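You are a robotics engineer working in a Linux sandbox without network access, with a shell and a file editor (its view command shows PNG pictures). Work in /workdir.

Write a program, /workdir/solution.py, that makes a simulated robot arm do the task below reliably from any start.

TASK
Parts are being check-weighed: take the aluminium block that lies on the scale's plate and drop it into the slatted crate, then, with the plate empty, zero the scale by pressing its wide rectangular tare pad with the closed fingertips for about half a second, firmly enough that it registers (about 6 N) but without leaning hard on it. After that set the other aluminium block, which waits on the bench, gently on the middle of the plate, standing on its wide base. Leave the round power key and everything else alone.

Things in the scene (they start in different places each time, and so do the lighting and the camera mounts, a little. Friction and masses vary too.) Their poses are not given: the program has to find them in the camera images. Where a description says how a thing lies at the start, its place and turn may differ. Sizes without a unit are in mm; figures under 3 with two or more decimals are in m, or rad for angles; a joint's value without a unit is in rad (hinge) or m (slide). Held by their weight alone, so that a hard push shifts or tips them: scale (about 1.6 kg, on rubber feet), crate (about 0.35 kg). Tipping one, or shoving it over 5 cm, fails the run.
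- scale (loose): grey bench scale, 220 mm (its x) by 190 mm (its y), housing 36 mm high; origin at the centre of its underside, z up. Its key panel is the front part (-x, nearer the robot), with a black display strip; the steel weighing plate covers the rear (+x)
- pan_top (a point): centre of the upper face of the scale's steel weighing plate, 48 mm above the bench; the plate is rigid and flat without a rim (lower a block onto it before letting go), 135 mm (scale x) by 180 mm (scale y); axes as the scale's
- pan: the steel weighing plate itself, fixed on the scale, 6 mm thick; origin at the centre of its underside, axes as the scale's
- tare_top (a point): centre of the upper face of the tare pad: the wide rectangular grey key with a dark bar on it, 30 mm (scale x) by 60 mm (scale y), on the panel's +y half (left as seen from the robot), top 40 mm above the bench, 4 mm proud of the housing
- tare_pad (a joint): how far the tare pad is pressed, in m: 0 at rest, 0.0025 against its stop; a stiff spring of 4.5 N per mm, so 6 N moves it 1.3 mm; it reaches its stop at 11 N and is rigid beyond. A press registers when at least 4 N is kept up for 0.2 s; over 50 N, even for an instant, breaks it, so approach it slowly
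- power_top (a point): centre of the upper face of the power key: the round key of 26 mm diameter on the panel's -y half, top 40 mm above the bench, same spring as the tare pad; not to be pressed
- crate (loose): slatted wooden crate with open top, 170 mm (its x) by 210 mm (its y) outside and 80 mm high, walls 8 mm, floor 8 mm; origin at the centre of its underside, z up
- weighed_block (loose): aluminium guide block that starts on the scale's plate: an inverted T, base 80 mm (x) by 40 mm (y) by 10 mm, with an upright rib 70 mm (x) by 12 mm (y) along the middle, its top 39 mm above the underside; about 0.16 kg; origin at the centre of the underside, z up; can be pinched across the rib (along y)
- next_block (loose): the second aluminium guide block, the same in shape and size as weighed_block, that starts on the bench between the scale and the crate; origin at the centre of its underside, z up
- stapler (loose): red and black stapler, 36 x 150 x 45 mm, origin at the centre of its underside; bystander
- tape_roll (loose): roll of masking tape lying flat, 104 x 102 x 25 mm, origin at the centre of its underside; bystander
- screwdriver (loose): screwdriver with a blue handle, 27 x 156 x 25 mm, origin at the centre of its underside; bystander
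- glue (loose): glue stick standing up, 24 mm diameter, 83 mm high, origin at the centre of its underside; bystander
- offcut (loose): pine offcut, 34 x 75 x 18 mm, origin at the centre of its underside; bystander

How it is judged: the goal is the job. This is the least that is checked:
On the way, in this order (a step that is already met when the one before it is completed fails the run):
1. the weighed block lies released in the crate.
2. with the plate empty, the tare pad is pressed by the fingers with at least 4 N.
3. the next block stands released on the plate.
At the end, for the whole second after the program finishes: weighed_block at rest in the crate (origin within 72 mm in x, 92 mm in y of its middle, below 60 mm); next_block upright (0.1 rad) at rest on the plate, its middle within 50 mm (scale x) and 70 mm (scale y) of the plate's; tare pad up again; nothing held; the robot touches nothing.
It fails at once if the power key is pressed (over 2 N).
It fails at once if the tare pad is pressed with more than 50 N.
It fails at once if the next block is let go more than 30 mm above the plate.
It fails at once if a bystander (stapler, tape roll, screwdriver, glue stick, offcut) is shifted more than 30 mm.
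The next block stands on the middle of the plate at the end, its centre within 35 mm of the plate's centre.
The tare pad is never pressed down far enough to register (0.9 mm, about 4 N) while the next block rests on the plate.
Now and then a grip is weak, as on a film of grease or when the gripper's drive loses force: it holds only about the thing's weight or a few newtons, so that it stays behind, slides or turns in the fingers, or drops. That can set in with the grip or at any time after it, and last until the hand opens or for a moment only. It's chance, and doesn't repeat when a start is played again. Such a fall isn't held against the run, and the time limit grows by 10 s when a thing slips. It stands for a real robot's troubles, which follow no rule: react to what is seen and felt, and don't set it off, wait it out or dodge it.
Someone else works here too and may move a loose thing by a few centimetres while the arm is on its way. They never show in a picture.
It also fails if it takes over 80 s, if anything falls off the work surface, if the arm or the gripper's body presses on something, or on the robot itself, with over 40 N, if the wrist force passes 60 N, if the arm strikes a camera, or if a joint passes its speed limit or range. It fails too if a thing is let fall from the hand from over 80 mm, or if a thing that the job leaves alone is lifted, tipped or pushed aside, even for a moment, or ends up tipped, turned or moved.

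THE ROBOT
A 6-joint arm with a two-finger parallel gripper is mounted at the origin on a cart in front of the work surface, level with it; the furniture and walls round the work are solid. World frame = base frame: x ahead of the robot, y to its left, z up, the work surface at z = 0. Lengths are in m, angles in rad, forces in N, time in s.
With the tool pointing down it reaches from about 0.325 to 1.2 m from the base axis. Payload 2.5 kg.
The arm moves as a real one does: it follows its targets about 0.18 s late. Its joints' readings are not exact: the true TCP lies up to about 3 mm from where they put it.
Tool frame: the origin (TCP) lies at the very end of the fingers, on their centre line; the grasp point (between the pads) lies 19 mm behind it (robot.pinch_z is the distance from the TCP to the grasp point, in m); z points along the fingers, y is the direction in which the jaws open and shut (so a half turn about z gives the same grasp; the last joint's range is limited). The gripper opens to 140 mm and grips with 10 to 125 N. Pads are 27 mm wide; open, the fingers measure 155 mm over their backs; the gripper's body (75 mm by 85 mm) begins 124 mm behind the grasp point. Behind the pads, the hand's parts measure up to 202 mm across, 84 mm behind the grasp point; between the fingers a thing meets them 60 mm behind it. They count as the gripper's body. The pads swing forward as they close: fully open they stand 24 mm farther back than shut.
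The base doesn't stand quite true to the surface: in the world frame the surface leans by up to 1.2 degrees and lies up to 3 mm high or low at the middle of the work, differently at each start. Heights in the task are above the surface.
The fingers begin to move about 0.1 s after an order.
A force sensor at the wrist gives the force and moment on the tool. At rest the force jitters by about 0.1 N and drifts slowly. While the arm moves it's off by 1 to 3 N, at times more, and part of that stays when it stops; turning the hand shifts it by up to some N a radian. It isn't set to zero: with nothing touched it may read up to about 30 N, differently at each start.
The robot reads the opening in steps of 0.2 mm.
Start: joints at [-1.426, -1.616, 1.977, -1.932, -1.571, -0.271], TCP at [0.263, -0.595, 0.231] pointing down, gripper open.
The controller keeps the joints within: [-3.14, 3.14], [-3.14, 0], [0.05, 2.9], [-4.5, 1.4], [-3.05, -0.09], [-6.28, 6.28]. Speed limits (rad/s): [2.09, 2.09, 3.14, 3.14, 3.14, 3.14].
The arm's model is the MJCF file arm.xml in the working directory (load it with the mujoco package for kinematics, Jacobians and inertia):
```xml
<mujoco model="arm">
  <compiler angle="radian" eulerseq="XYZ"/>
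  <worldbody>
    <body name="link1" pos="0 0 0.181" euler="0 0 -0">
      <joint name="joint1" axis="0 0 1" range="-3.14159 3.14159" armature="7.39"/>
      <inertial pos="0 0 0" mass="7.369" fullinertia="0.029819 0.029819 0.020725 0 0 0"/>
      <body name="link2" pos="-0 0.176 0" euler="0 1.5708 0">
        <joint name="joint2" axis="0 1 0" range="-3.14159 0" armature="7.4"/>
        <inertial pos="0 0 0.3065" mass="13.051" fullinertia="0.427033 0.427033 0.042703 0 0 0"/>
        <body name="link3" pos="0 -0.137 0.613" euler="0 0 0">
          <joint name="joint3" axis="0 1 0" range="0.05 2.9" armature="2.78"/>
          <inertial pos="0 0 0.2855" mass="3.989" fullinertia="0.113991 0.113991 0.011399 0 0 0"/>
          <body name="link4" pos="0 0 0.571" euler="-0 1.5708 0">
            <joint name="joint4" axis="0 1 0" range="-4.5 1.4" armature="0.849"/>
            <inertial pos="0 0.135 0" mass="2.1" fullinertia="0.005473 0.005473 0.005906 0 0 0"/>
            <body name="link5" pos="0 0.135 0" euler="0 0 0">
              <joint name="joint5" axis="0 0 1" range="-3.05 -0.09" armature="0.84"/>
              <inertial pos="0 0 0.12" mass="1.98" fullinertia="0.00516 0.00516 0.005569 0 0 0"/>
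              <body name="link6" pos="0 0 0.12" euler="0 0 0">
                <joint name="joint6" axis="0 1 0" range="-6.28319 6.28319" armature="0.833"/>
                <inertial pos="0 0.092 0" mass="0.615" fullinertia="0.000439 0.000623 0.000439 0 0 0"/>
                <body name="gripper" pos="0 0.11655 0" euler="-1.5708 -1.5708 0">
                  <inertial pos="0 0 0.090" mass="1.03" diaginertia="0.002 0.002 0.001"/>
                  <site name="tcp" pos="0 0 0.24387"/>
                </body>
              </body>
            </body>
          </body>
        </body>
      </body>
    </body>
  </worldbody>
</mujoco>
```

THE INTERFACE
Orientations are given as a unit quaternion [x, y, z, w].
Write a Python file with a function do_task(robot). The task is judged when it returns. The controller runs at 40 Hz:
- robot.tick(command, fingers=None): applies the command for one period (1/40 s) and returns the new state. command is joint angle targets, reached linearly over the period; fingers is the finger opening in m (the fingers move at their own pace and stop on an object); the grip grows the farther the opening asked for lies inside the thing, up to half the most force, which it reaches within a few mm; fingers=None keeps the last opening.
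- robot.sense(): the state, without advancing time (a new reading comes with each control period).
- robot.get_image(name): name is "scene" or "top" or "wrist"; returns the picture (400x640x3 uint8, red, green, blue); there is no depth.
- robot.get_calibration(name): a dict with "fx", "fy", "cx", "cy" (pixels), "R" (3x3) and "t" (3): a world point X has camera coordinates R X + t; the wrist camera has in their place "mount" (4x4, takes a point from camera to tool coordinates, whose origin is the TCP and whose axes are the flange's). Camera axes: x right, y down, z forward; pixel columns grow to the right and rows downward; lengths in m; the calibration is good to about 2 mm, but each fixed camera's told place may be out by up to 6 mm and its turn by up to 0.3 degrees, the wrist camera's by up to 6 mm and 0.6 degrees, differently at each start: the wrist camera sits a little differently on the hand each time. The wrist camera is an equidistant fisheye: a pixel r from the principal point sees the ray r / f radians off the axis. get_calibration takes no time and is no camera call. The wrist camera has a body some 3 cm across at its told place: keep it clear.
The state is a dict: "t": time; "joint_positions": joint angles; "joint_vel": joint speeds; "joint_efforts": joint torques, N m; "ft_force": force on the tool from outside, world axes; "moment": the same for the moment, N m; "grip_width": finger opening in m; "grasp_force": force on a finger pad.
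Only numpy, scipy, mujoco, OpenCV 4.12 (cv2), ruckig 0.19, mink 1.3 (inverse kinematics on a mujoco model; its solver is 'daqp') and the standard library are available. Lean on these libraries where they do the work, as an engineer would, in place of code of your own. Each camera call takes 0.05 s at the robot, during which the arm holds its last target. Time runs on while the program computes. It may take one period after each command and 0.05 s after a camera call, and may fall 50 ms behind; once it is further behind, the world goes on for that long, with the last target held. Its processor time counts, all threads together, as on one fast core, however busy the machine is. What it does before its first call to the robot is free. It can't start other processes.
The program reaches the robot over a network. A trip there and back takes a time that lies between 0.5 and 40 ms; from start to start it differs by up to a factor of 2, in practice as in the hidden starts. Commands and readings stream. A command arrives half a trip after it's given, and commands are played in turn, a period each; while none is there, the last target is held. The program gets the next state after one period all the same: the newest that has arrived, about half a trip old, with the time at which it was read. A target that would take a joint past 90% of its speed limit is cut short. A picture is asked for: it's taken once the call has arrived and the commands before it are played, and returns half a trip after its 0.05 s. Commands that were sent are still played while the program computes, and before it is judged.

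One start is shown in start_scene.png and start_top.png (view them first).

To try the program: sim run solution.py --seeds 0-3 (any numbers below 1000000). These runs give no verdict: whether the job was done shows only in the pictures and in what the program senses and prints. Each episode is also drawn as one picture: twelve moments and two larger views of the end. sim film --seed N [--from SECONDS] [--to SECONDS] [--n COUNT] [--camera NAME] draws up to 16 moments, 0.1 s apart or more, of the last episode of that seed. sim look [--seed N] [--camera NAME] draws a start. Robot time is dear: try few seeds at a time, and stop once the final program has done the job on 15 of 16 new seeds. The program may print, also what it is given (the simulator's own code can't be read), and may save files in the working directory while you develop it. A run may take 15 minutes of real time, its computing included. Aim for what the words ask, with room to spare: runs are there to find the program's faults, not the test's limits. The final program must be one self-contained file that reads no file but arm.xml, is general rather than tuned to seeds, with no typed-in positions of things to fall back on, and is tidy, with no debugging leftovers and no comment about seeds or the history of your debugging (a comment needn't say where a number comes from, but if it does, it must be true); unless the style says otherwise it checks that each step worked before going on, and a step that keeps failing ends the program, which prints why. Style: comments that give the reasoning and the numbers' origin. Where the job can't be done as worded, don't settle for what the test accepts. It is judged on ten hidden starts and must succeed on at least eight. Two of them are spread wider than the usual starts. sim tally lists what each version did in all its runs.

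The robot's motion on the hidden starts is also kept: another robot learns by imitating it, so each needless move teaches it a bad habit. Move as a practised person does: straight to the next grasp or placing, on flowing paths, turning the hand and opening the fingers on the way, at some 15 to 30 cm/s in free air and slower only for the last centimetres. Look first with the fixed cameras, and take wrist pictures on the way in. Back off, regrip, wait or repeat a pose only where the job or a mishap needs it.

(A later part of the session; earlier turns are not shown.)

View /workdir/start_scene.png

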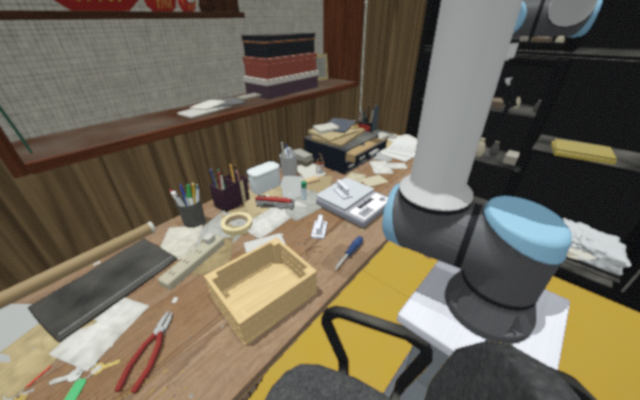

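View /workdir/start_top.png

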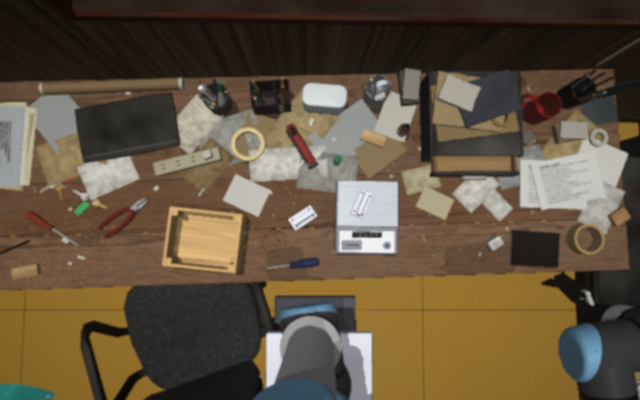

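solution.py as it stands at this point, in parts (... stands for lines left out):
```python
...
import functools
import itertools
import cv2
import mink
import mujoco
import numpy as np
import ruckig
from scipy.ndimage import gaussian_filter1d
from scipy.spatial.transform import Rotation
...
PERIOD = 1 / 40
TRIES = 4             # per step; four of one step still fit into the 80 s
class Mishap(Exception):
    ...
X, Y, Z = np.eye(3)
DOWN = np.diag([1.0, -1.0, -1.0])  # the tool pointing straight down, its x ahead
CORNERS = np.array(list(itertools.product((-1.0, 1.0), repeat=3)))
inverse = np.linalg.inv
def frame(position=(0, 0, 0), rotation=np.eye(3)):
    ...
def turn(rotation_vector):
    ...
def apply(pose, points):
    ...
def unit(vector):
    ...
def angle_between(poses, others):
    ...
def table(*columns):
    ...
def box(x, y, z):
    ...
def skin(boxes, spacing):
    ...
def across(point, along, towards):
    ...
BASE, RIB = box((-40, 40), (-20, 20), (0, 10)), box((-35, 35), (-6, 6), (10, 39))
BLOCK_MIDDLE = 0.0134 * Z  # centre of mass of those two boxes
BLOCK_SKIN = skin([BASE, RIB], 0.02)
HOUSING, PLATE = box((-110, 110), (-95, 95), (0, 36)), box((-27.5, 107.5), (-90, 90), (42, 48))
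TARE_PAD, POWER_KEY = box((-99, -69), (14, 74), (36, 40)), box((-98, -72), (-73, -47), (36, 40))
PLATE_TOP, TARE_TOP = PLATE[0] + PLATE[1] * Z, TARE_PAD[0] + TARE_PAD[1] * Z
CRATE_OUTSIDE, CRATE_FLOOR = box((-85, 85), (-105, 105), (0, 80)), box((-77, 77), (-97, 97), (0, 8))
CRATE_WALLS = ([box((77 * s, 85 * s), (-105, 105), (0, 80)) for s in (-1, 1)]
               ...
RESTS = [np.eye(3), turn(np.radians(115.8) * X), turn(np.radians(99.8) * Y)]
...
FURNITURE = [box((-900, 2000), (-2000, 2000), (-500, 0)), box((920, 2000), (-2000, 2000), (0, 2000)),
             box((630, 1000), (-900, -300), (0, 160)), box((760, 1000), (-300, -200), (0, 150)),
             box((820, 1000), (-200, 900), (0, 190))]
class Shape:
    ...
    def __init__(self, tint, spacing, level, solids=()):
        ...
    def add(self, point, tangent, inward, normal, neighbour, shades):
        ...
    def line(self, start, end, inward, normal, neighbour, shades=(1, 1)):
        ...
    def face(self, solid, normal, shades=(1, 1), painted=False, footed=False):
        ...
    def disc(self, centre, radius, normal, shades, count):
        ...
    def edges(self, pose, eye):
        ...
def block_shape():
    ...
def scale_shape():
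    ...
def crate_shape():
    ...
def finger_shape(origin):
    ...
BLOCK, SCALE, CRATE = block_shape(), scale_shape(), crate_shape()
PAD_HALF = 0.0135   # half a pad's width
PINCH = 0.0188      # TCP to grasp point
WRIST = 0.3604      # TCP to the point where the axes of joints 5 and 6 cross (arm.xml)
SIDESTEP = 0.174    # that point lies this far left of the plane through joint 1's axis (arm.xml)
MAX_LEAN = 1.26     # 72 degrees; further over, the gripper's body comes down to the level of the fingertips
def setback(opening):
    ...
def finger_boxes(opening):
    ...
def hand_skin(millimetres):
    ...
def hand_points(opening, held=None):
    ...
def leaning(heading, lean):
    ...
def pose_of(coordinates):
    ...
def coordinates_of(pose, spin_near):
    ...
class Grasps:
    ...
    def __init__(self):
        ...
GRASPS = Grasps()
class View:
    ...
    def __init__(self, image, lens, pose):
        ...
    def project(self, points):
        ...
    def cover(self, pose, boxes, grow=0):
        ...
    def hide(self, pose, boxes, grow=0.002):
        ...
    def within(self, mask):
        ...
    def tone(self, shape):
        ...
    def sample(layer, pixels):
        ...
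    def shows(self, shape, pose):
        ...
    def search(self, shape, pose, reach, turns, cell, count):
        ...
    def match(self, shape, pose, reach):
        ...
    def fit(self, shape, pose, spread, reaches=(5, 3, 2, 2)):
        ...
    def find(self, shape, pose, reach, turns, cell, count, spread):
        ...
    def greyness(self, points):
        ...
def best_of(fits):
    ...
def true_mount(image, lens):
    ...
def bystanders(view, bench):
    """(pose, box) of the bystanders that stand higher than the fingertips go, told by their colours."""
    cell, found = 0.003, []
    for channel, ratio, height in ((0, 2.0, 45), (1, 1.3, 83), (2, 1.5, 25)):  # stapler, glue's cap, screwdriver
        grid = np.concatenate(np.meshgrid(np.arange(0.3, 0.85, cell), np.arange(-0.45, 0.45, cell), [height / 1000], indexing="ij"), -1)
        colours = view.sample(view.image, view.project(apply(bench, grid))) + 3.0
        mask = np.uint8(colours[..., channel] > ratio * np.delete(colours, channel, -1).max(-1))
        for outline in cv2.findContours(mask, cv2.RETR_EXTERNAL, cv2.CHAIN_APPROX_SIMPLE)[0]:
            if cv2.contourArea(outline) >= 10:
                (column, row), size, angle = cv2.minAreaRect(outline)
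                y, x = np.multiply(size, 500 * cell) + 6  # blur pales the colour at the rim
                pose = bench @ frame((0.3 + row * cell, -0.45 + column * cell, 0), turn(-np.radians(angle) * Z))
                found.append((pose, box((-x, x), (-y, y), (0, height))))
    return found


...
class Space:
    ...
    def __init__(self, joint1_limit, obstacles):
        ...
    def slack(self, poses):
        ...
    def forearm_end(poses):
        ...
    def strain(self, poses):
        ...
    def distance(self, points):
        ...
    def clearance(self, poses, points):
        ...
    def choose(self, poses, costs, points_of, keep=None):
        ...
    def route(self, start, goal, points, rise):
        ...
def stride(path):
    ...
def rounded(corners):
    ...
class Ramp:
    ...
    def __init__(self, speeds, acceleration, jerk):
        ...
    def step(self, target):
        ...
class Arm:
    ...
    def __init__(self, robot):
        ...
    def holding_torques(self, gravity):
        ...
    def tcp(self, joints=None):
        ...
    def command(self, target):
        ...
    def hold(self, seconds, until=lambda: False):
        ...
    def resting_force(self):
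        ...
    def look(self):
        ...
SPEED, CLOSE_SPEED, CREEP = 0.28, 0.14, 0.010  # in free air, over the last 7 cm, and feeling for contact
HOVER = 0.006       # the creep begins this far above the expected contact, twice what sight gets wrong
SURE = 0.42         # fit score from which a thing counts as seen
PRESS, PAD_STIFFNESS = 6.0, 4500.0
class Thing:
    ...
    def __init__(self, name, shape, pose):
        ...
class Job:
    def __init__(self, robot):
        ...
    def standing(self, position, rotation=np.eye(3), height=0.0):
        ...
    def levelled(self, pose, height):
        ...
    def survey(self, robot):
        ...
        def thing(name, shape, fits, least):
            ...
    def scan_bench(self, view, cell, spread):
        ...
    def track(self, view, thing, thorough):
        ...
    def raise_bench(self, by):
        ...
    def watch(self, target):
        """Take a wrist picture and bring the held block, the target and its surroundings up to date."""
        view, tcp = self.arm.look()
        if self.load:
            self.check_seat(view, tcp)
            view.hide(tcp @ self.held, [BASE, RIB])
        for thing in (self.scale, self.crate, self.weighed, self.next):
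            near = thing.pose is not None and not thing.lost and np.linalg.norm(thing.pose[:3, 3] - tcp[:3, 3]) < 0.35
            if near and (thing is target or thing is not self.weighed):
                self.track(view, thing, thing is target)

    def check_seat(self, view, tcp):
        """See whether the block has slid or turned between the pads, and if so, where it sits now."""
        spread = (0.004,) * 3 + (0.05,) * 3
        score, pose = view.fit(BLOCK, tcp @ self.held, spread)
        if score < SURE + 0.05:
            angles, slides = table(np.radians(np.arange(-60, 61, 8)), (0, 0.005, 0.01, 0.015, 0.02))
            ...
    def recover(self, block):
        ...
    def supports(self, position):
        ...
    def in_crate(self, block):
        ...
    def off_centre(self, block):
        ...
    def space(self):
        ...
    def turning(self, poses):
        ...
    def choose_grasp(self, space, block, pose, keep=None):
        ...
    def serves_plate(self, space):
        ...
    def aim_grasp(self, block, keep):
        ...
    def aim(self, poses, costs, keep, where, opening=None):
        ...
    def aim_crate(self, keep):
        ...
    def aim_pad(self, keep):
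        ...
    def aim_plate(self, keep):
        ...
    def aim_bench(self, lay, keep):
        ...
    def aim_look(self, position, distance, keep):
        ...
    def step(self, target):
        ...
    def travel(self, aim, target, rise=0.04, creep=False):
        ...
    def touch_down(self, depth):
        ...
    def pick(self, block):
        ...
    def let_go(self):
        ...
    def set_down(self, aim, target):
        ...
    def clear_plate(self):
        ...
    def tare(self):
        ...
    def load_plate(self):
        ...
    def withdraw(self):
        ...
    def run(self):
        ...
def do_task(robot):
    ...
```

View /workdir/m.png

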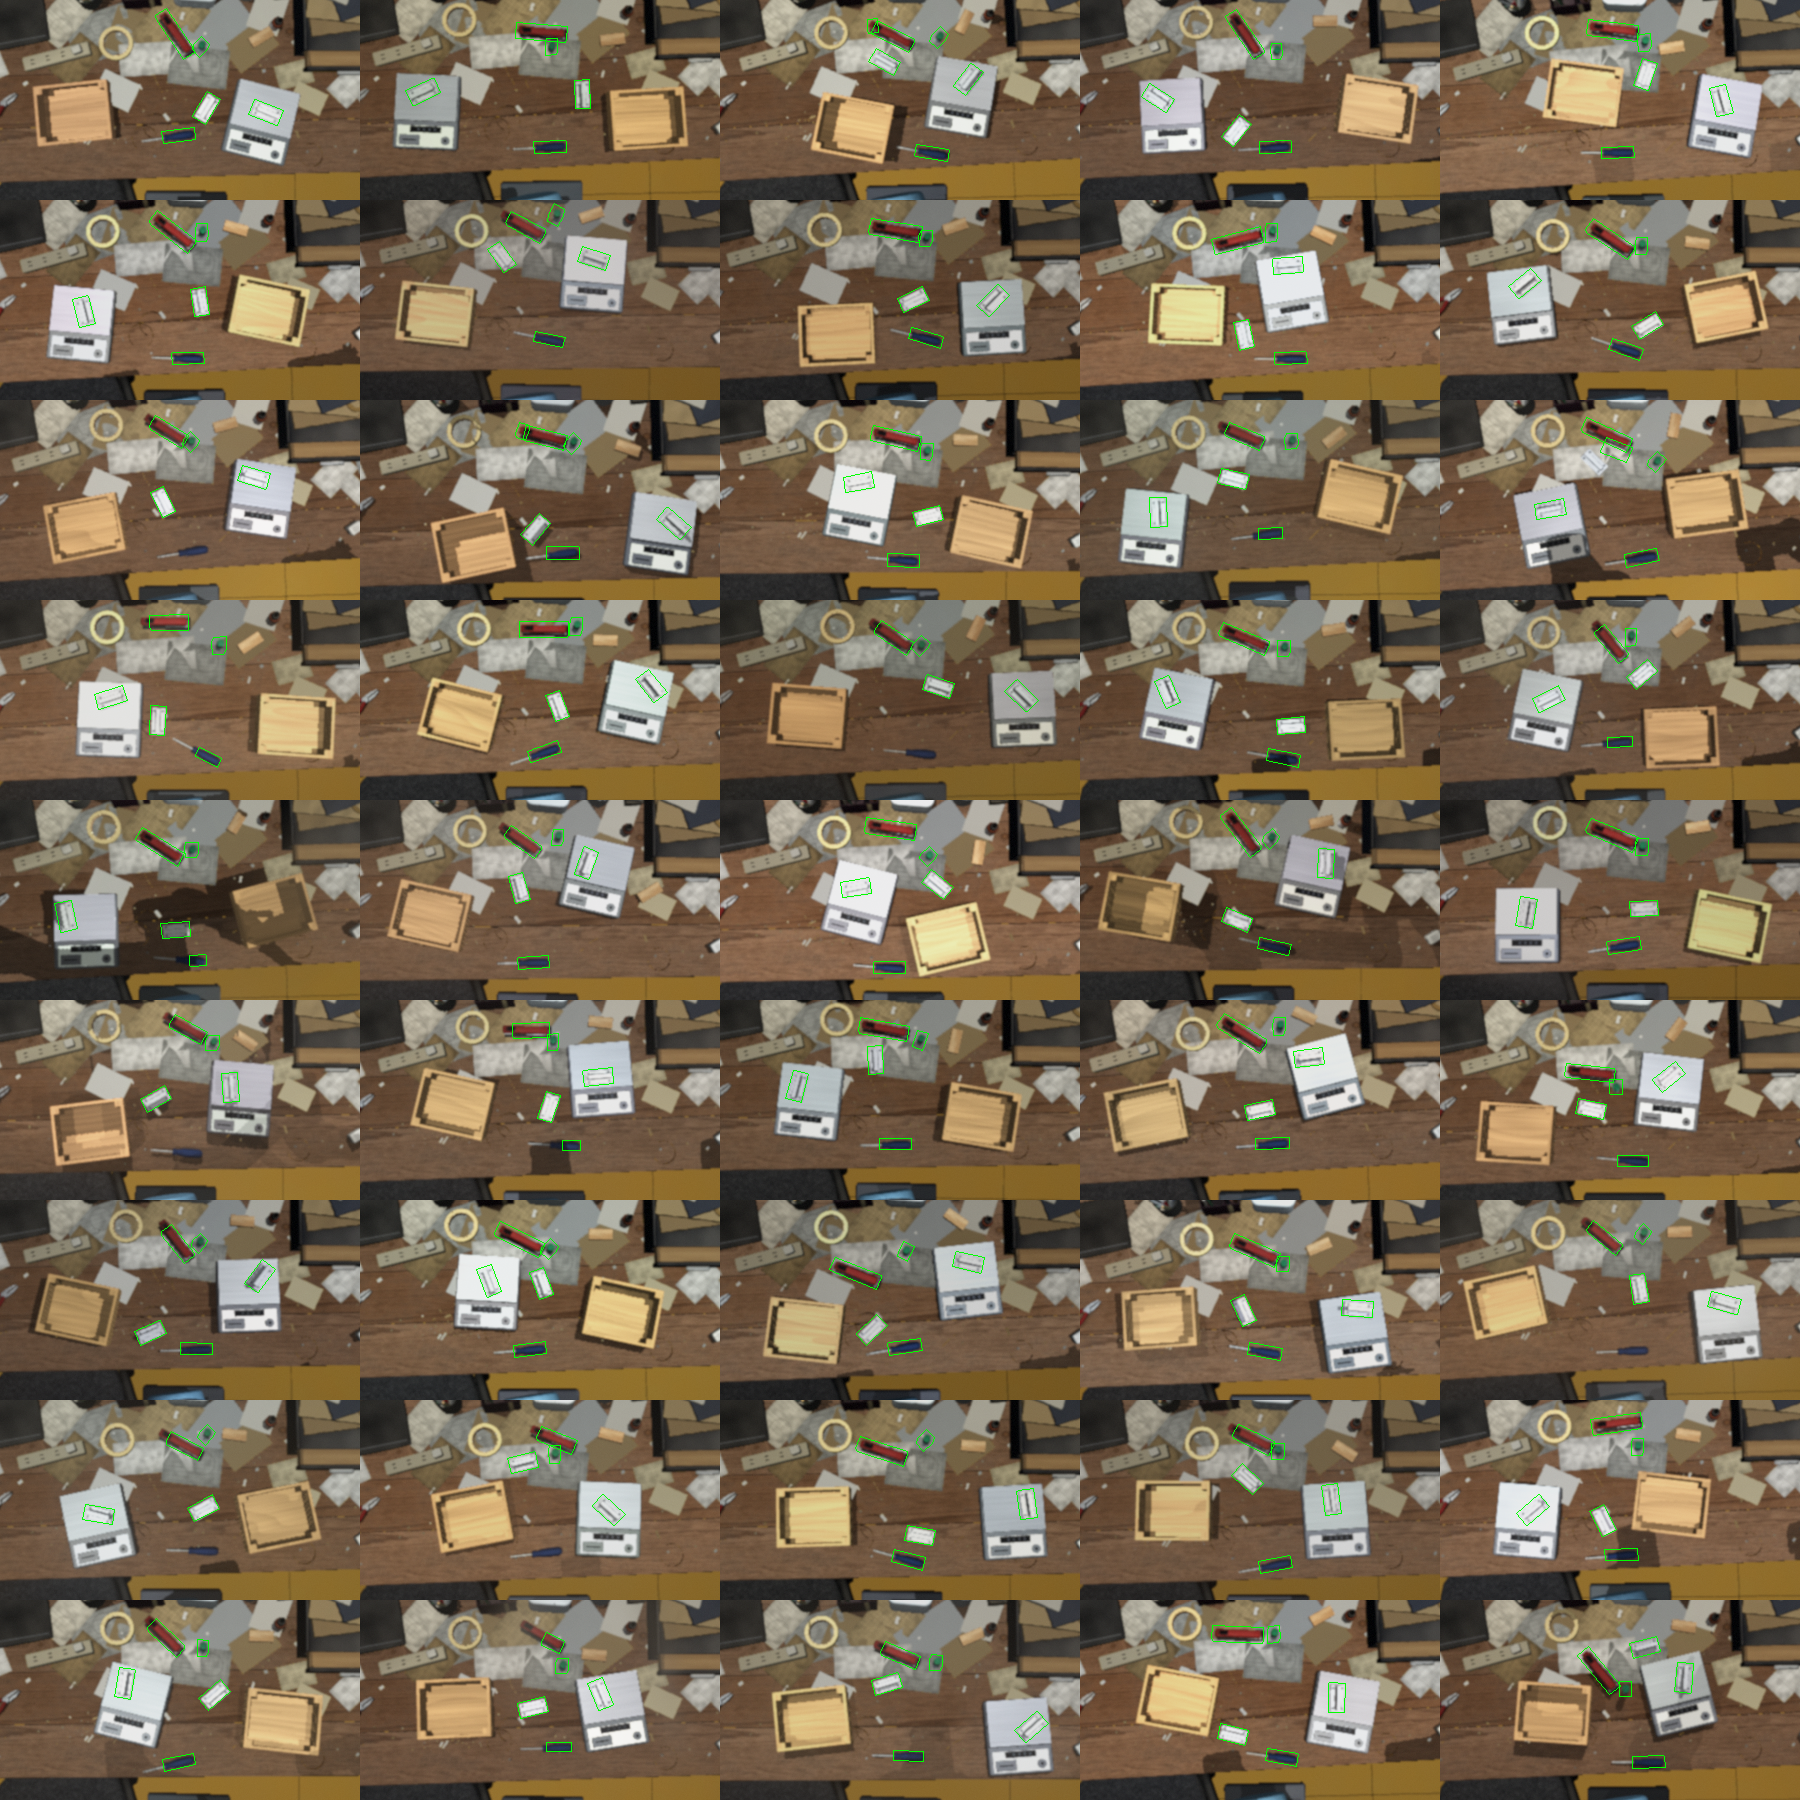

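```bash
cd /workdir; sed -i 's/((0, 2.0, 45), (1, 1.3, 83), (2, 1.5, 25))/((0, 1.8, 45), (1, 1.22, 83), (2, 1.25, 25))/' solution.py
cat > harness.txt <<'E'

# ---- development harness
import pickle, time
np.set_printoptions(precision=3,suppress=True,linewidth=200)
LOG={'ticks':[],'pics':[],'ev':[],'views':[]}
class Spy:
    def __init__(s,r): s.r=r; s.pinch_z=r.pinch_z
    def sense(s): return s.r.sense()
    def get_calibration(s,n): c=s.r.get_calibration(n); LOG['cal_'+n]=c; return c
    def get_image(s,n):
        a=s.r.sense(); im=s.r.get_image(n); LOG['pics'].append((n,im,a,s.r.sense(),len(LOG['ticks']))); return im
    def tick(s,q,f=None):
        f=FAULT(s,f); st=s.r.tick(q,f); LOG['ticks'].append((np.array(q),f,st)); return st
def FAULT(s,f): return f
def ev(j,*a): LOG['ev'].append(f"{j.arm.state['t']:.2f} "+' '.join(map(str,a)))
def pp(p): return f"{(p[:3,3]*1000).round(1)} yaw {np.degrees(np.arctan2(p[1,0],p[0,0])):.0f} tilt {np.degrees(np.arccos(min(1,abs(p[2,2])))):.0f}"
_fit=View.fit; SC=[]
def fit(s,*a,**k):
    r=_fit(s,*a,**k); SC.append(round(r[0].item(),2)); return r
View.fit=fit
def wrap(name,after):
    f=getattr(Job,name)
    def g(j,*a,**k):
        t=time.process_time(); n=len(SC); r=f(j,*a,**k); after(j,a,r,time.process_time()-t,SC[n:]); return r
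    setattr(Job,name,g)
wrap('track',lambda j,a,r,t,sc: sc and ev(j,'   track',a[1].name,sc[:6],max(sc),pp(a[1].pose),f'{t*1000:.0f}ms'))
wrap('check_seat',lambda j,a,r,t,sc: ev(j,'   seat',sc[:1],max(sc),len(sc),f'{t*1000:.0f}ms'))
def aw(j,a,r,t,sc):
    LOG['views'].append((len(LOG['pics'])-1,[(x.name,x.pose) for x in (j.scale,j.crate,j.weighed,j.next)],j.held)); ev(j,' watch',a[0].name,f'{t*1000:.0f}ms','tcp',pp(j.arm.tcp()))
wrap('watch',aw)
wrap('travel',lambda j,a,r,t,sc: ev(j,'ARRIVED',r,pp(pose_of(j.arm.target)),'slack',round(j.space().slack(pose_of(j.arm.target))*1000)))
wrap('pick',lambda j,a,r,t,sc: ev(j,'PICKED',j.arm.state['grip_width'],j.arm.state['grasp_force']))
wrap('recover',lambda j,a,r,t,sc: ev(j,'RECOVERED',sorted(sc)[::-1][:8],pp(a[0].pose),f'{t*1000:.0f}ms'))
_td=Job.touch_down
def td(j,d):
    z=j.arm.target[2]-HOVER; r=_td(j,d); ev(j,'TOUCH mm above expected',round((j.arm.tcp()[2,3]-z)*1000,1)); LOG.setdefault('touch',[]).append((len(LOG['ticks']),r)); return r
Job.touch_down=td
_route=Space.route
def route(s,*a):
    t=time.process_time(); r=_route(s,*a); LOG['ev'].append(f"      route L={r[0][-1]:.2f} top={r[1][:,2].max():.3f} {1000*(time.process_time()-t):.0f}ms"); return r
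Space.route=route
_init=Job.__init__
def init(j,r):
    _init(j,r); r.job=j; LOG['mount']=j.arm.mount; LOG['up']=j.arm.up
    ev(j,'up',np.degrees(j.arm.up[:2]),'limit',round(j.arm.joint1_limit,3),'tipshift',(j.arm.lens['mount']@inverse(j.arm.mount))[:3,3]*1000,SC[0])
    for x in (j.scale,j.crate,j.weighed,j.next): ev(j,'top',x.name,pp(x.pose))
    LOG['init']=[x.pose for x in (j.scale,j.crate,j.weighed,j.next)]
Job.__init__=init
_do=do_task
def AFTER(spy): pass
def do_task(robot):
    spy=Spy(robot)
    try:
        _do(spy); AFTER(spy)
    finally:
        pickle.dump(LOG,open('/workdir/d/last.pkl','wb'))
E
cat > go.sh <<'E'
#!/bin/bash
# usage: go.sh [extra harness file] -- seeds
extra=$1; shift
cat solution.py harness.txt $extra > dev.py
for s in "$@"; do rm -f d/last.pkl; sim run dev.py --seeds $s | grep -v "^1 run"; [ -f d/last.pkl ] && mv d/last.pkl d/r$s.pkl; done
E
chmod +x go.sh
cat > ev.py <<'E'
import pickle,sys
d=pickle.load(open(f'd/r{sys.argv[1]}.pkl','rb')); print('\n'.join(d['ev']))
E
./go.sh "" 0 3; python3 ev.py 0; python3 ev.py 3
```

```text
seed 0: stopped at 11.86 s: the force at the wrist passed 60 N (11.86 s, 0.16 s of it while the program computed)
  peaks (forces smoothed over 0.04 s; joint_speed as a share of its limit): {'wrist_N': 61.21, 'joint_speed': 0.28}
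  printed:
    taring, at 10.4 s: the hand ran into something
    taring, at 11.8 s: the hand ran into something
seed 0 drawn, picture: /workdir/pics/film_11_0.png
seed 3: stopped at 13.62 s: the force at the wrist passed 60 N (13.62 s, 0.38 s of it while the program computed)
  peaks (forces smoothed over 0.04 s; joint_speed as a share of its limit): {'wrist_N': 67.09, 'joint_speed': 0.46}; upsets: ['crate was moved 25 mm at 1.8 s']
seed 3 drawn, picture: /workdir/pics/film_12_3.png
0.00 up [-0.099 -0.5  ] limit -0.251 tipshift [-3.252  0.366 -1.676] 0.89
0.00 top scale [ 477.1 -205.8    0.1] yaw -14 tilt 1
0.00 top crate [502.1 341.8   0.1] yaw 6 tilt 1
0.00 top weighed block [ 503.  -218.6   48.1] yaw 67 tilt 1
0.00 top next block [517.1 -46.9  -0.5] yaw 149 tilt 1
      route L=0.73 top=0.263 12ms
1.68    track weighed block [0.64] 0.64 [ 499.5 -217.4   48.1] yaw 69 tilt 1 6ms
1.68  watch weighed block 12ms tcp [ 349.  -460.5  220.1] yaw -18 tilt 0
2.39    track scale [0.8] 0.8 [ 474.6 -205.8   -2.8] yaw -14 tilt 1 10ms
2.39    track weighed block [0.64] 0.64 [ 499.9 -218.2   48. ] yaw 68 tilt 1 12ms
2.39  watch weighed block 32ms tcp [ 409.4 -359.9  182.3] yaw 18 tilt 0
2.95    track scale [0.79] 0.79 [ 474.7 -207.    -3. ] yaw -14 tilt 1 8ms
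2.95    track weighed block [0.63] 0.63 [ 500.3 -218.6   47.9] yaw 68 tilt 1 12ms
2.95    track next block [0.7] 0.7 [513.6 -47.5  -1.6] yaw 149 tilt 1 8ms
2.95  watch weighed block 39ms tcp [ 458.2 -284.9  153.3] yaw 45 tilt 0
3.35    track scale [0.75] 0.75 [ 474.4 -208.9   -2.7] yaw -14 tilt 1 5ms
3.35    track weighed block [0.65] 0.65 [ 499.8 -220.5   47.6] yaw 67 tilt 0 8ms
3.35    track next block [0.65] 0.65 [514.7 -49.8  -1.4] yaw 149 tilt 0 8ms
3.35  watch weighed block 28ms tcp [ 489.5 -237.1  130.4] yaw 62 tilt 0
3.98 ARRIVED 395 [ 499.9 -220.6   62.8] yaw 67 tilt 0 slack 265
4.28 PICKED 0.00927 63.53742241859436
      route L=0.71 top=0.163 48ms
5.58    seat [0.59] 0.59 1 8ms
5.58    track next block [0.69] 0.69 [514.5 -50.1  -1.3] yaw 149 tilt 0 4ms
5.58  watch crate 18ms tcp [497.4 -78.2 162.2] yaw 71 tilt 12
6.28    seat [0.54] 0.54 1 7ms
6.28    track crate [0.44, 0.48] 0.48 [496.  345.1  -0.6] yaw 7 tilt 1 16ms
6.28  watch crate 33ms tcp [493.6  89.9 162.2] yaw 75 tilt 28
6.84    seat [0.55] 0.55 1 7ms
6.84    track crate [0.47, 0.45] 0.47 [495.9 348.8  -0.3] yaw 7 tilt 1 16ms
6.84  watch crate 28ms tcp [485.5 217.7 161.9] yaw 78 tilt 41
7.28    seat [0.6] 0.6 1 8ms
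7.28    track crate [0.58, 0.6] 0.6 [499.3 346.   -0.3] yaw 7 tilt 1 20ms
7.28  watch crate 34ms tcp [486.9 293.  125.8] yaw 80 tilt 47
7.88 ARRIVED 627 [494.1 325.4  59.5] yaw 80 tilt 48 slack 3
      route L=0.63 top=0.120 20ms
9.18    track crate [0.11, 0.53] 0.53 [496.3 303.   -0.2] yaw 6 tilt 1 23ms
9.18  watch scale 29ms tcp [475.2 219.5 118.2] yaw 69 tilt 38
9.91    track crate [0.11, 0.2] 0.2 [496.3 303.   -0.2] yaw 6 tilt 1 20ms
9.91  watch scale 27ms tcp [444.   60.7 119. ] yaw 52 tilt 20
      route L=0.22 top=0.153 4ms
11.02    track next block [0.13, 0.78, 0.44] 0.78 [523.3 -75.5  -1.1] yaw 168 tilt 0 32ms
11.02  watch scale 43ms tcp [420.9 -60.3 144.7] yaw 40 tilt 8
11.43    track scale [0.56, 0.7] 0.7 [ 474.3 -214.2   -4.3] yaw -13 tilt 1 20ms
11.43    track next block [0.76] 0.76 [523.9 -74.7  -1.2] yaw 168 tilt 0 8ms
11.43  watch scale 37ms tcp [ 408.3 -124.3  113.4] yaw 33 tilt 2
      route L=0.08 top=0.103 4ms
0.00 up [-1.284 -0.182] limit -0.207 tipshift [ 0.301 -1.027 -2.476] 0.88
0.00 top scale [477.7 283.9   0.7] yaw 3 tilt 1
0.00 top crate [ 488.9 -319.3    0.7] yaw -10 tilt 1
0.00 top weighed block [525.2 320.6  49.6] yaw 57 tilt 1
0.00 top next block [426.3  93.2  -1.8] yaw 140 tilt 1
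      route L=1.15 top=0.266 28ms
3.15    track crate [0.13, 0.42] 0.42 [ 476.3 -294.3   -0.5] yaw -9 tilt 1 18ms
3.15    track next block [0.68] 0.68 [426.5  95.1  -1.9] yaw 142 tilt 1 8ms
3.15  watch weighed block 35ms tcp [420.1 -43.6 190.8] yaw 12 tilt 29
3.84    track scale [0.72] 0.72 [479.9 287.7  -2.9] yaw 2 tilt 1 12ms
3.84    track weighed block [0.71] 0.71 [527.6 322.8  47.2] yaw 55 tilt 1 12ms
3.84    track next block [0.59] 0.59 [428.1  96.2  -1.9] yaw 141 tilt 1 12ms
3.84  watch weighed block 45ms tcp [462.4 103.3 169.1] yaw 31 tilt 37
4.39    track scale [0.6] 0.6 [479.5 290.3  -5.5] yaw 2 tilt 1 6ms
4.39    track weighed block [0.67] 0.67 [527.7 324.   47.1] yaw 55 tilt 1 8ms
4.39  watch weighed block 20ms tcp [497.8 218.2 150.1] yaw 48 tilt 45
4.78    track weighed block [0.63] 0.63 [527.6 324.8  47. ] yaw 55 tilt 1 8ms
4.78  watch weighed block 15ms tcp [519.  290.4 132.7] yaw 61 tilt 50
5.41 ARRIVED 606 [533.3 337.3  72.7] yaw 65 tilt 51 slack 9
5.73 PICKED 0.009888 49.808371044925934
      route L=0.80 top=0.151 44ms
7.33    seat [0.1] 0.21 85 135ms
7.33    track scale [0.73] 0.73 [479.7 290.1  -6.5] yaw 2 tilt 1 4ms
7.33  watch crate 149ms tcp [497.1  64.  150.2] yaw 63 tilt 50
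8.08    seat [0.13] 0.21 85 166ms
8.08    track next block [0.67] 0.67 [426.   93.6  -2.1] yaw 143 tilt 1 4ms
8.08  watch crate 183ms tcp [ 480.7 -109.6  151. ] yaw 62 tilt 49
8.71    seat [0.14] 0.22 85 133ms
8.71  watch crate 139ms tcp [ 468.3 -242.3  151.1] yaw 61 tilt 48
9.19    seat [0.1] 0.15 85 138ms
9.19    track crate [0.56, 0.56] 0.56 [ 473.2 -299.2   -0.4] yaw -10 tilt 1 28ms
9.19  watch crate 172ms tcp [ 468.9 -302.5  115.2] yaw 60 tilt 48
9.79 ARRIVED 492 [ 480.5 -286.4   45.9] yaw 60 tilt 48 slack 610
      route L=0.78 top=0.126 32ms
11.57    track next block [0.65] 0.65 [425.8  93.   -2.3] yaw 143 tilt 1 20ms
11.57  watch scale 33ms tcp [438.  -91.  126.2] yaw 71 tilt 47
12.28    track scale [0.73] 0.73 [480.  290.4  -7.4] yaw 2 tilt 1 11ms
12.28  watch scale 20ms tcp [418.8  82.5 125.9] yaw 79 tilt 47
12.82    track scale [0.72] 0.72 [480.3 290.7  -6.7] yaw 2 tilt 1 7ms
12.82  watch scale 13ms tcp [404.9 210.7 124.7] yaw 85 tilt 49
13.21  watch scale 6ms tcp [396.6 293.6 111.3] yaw 89 tilt 50
```

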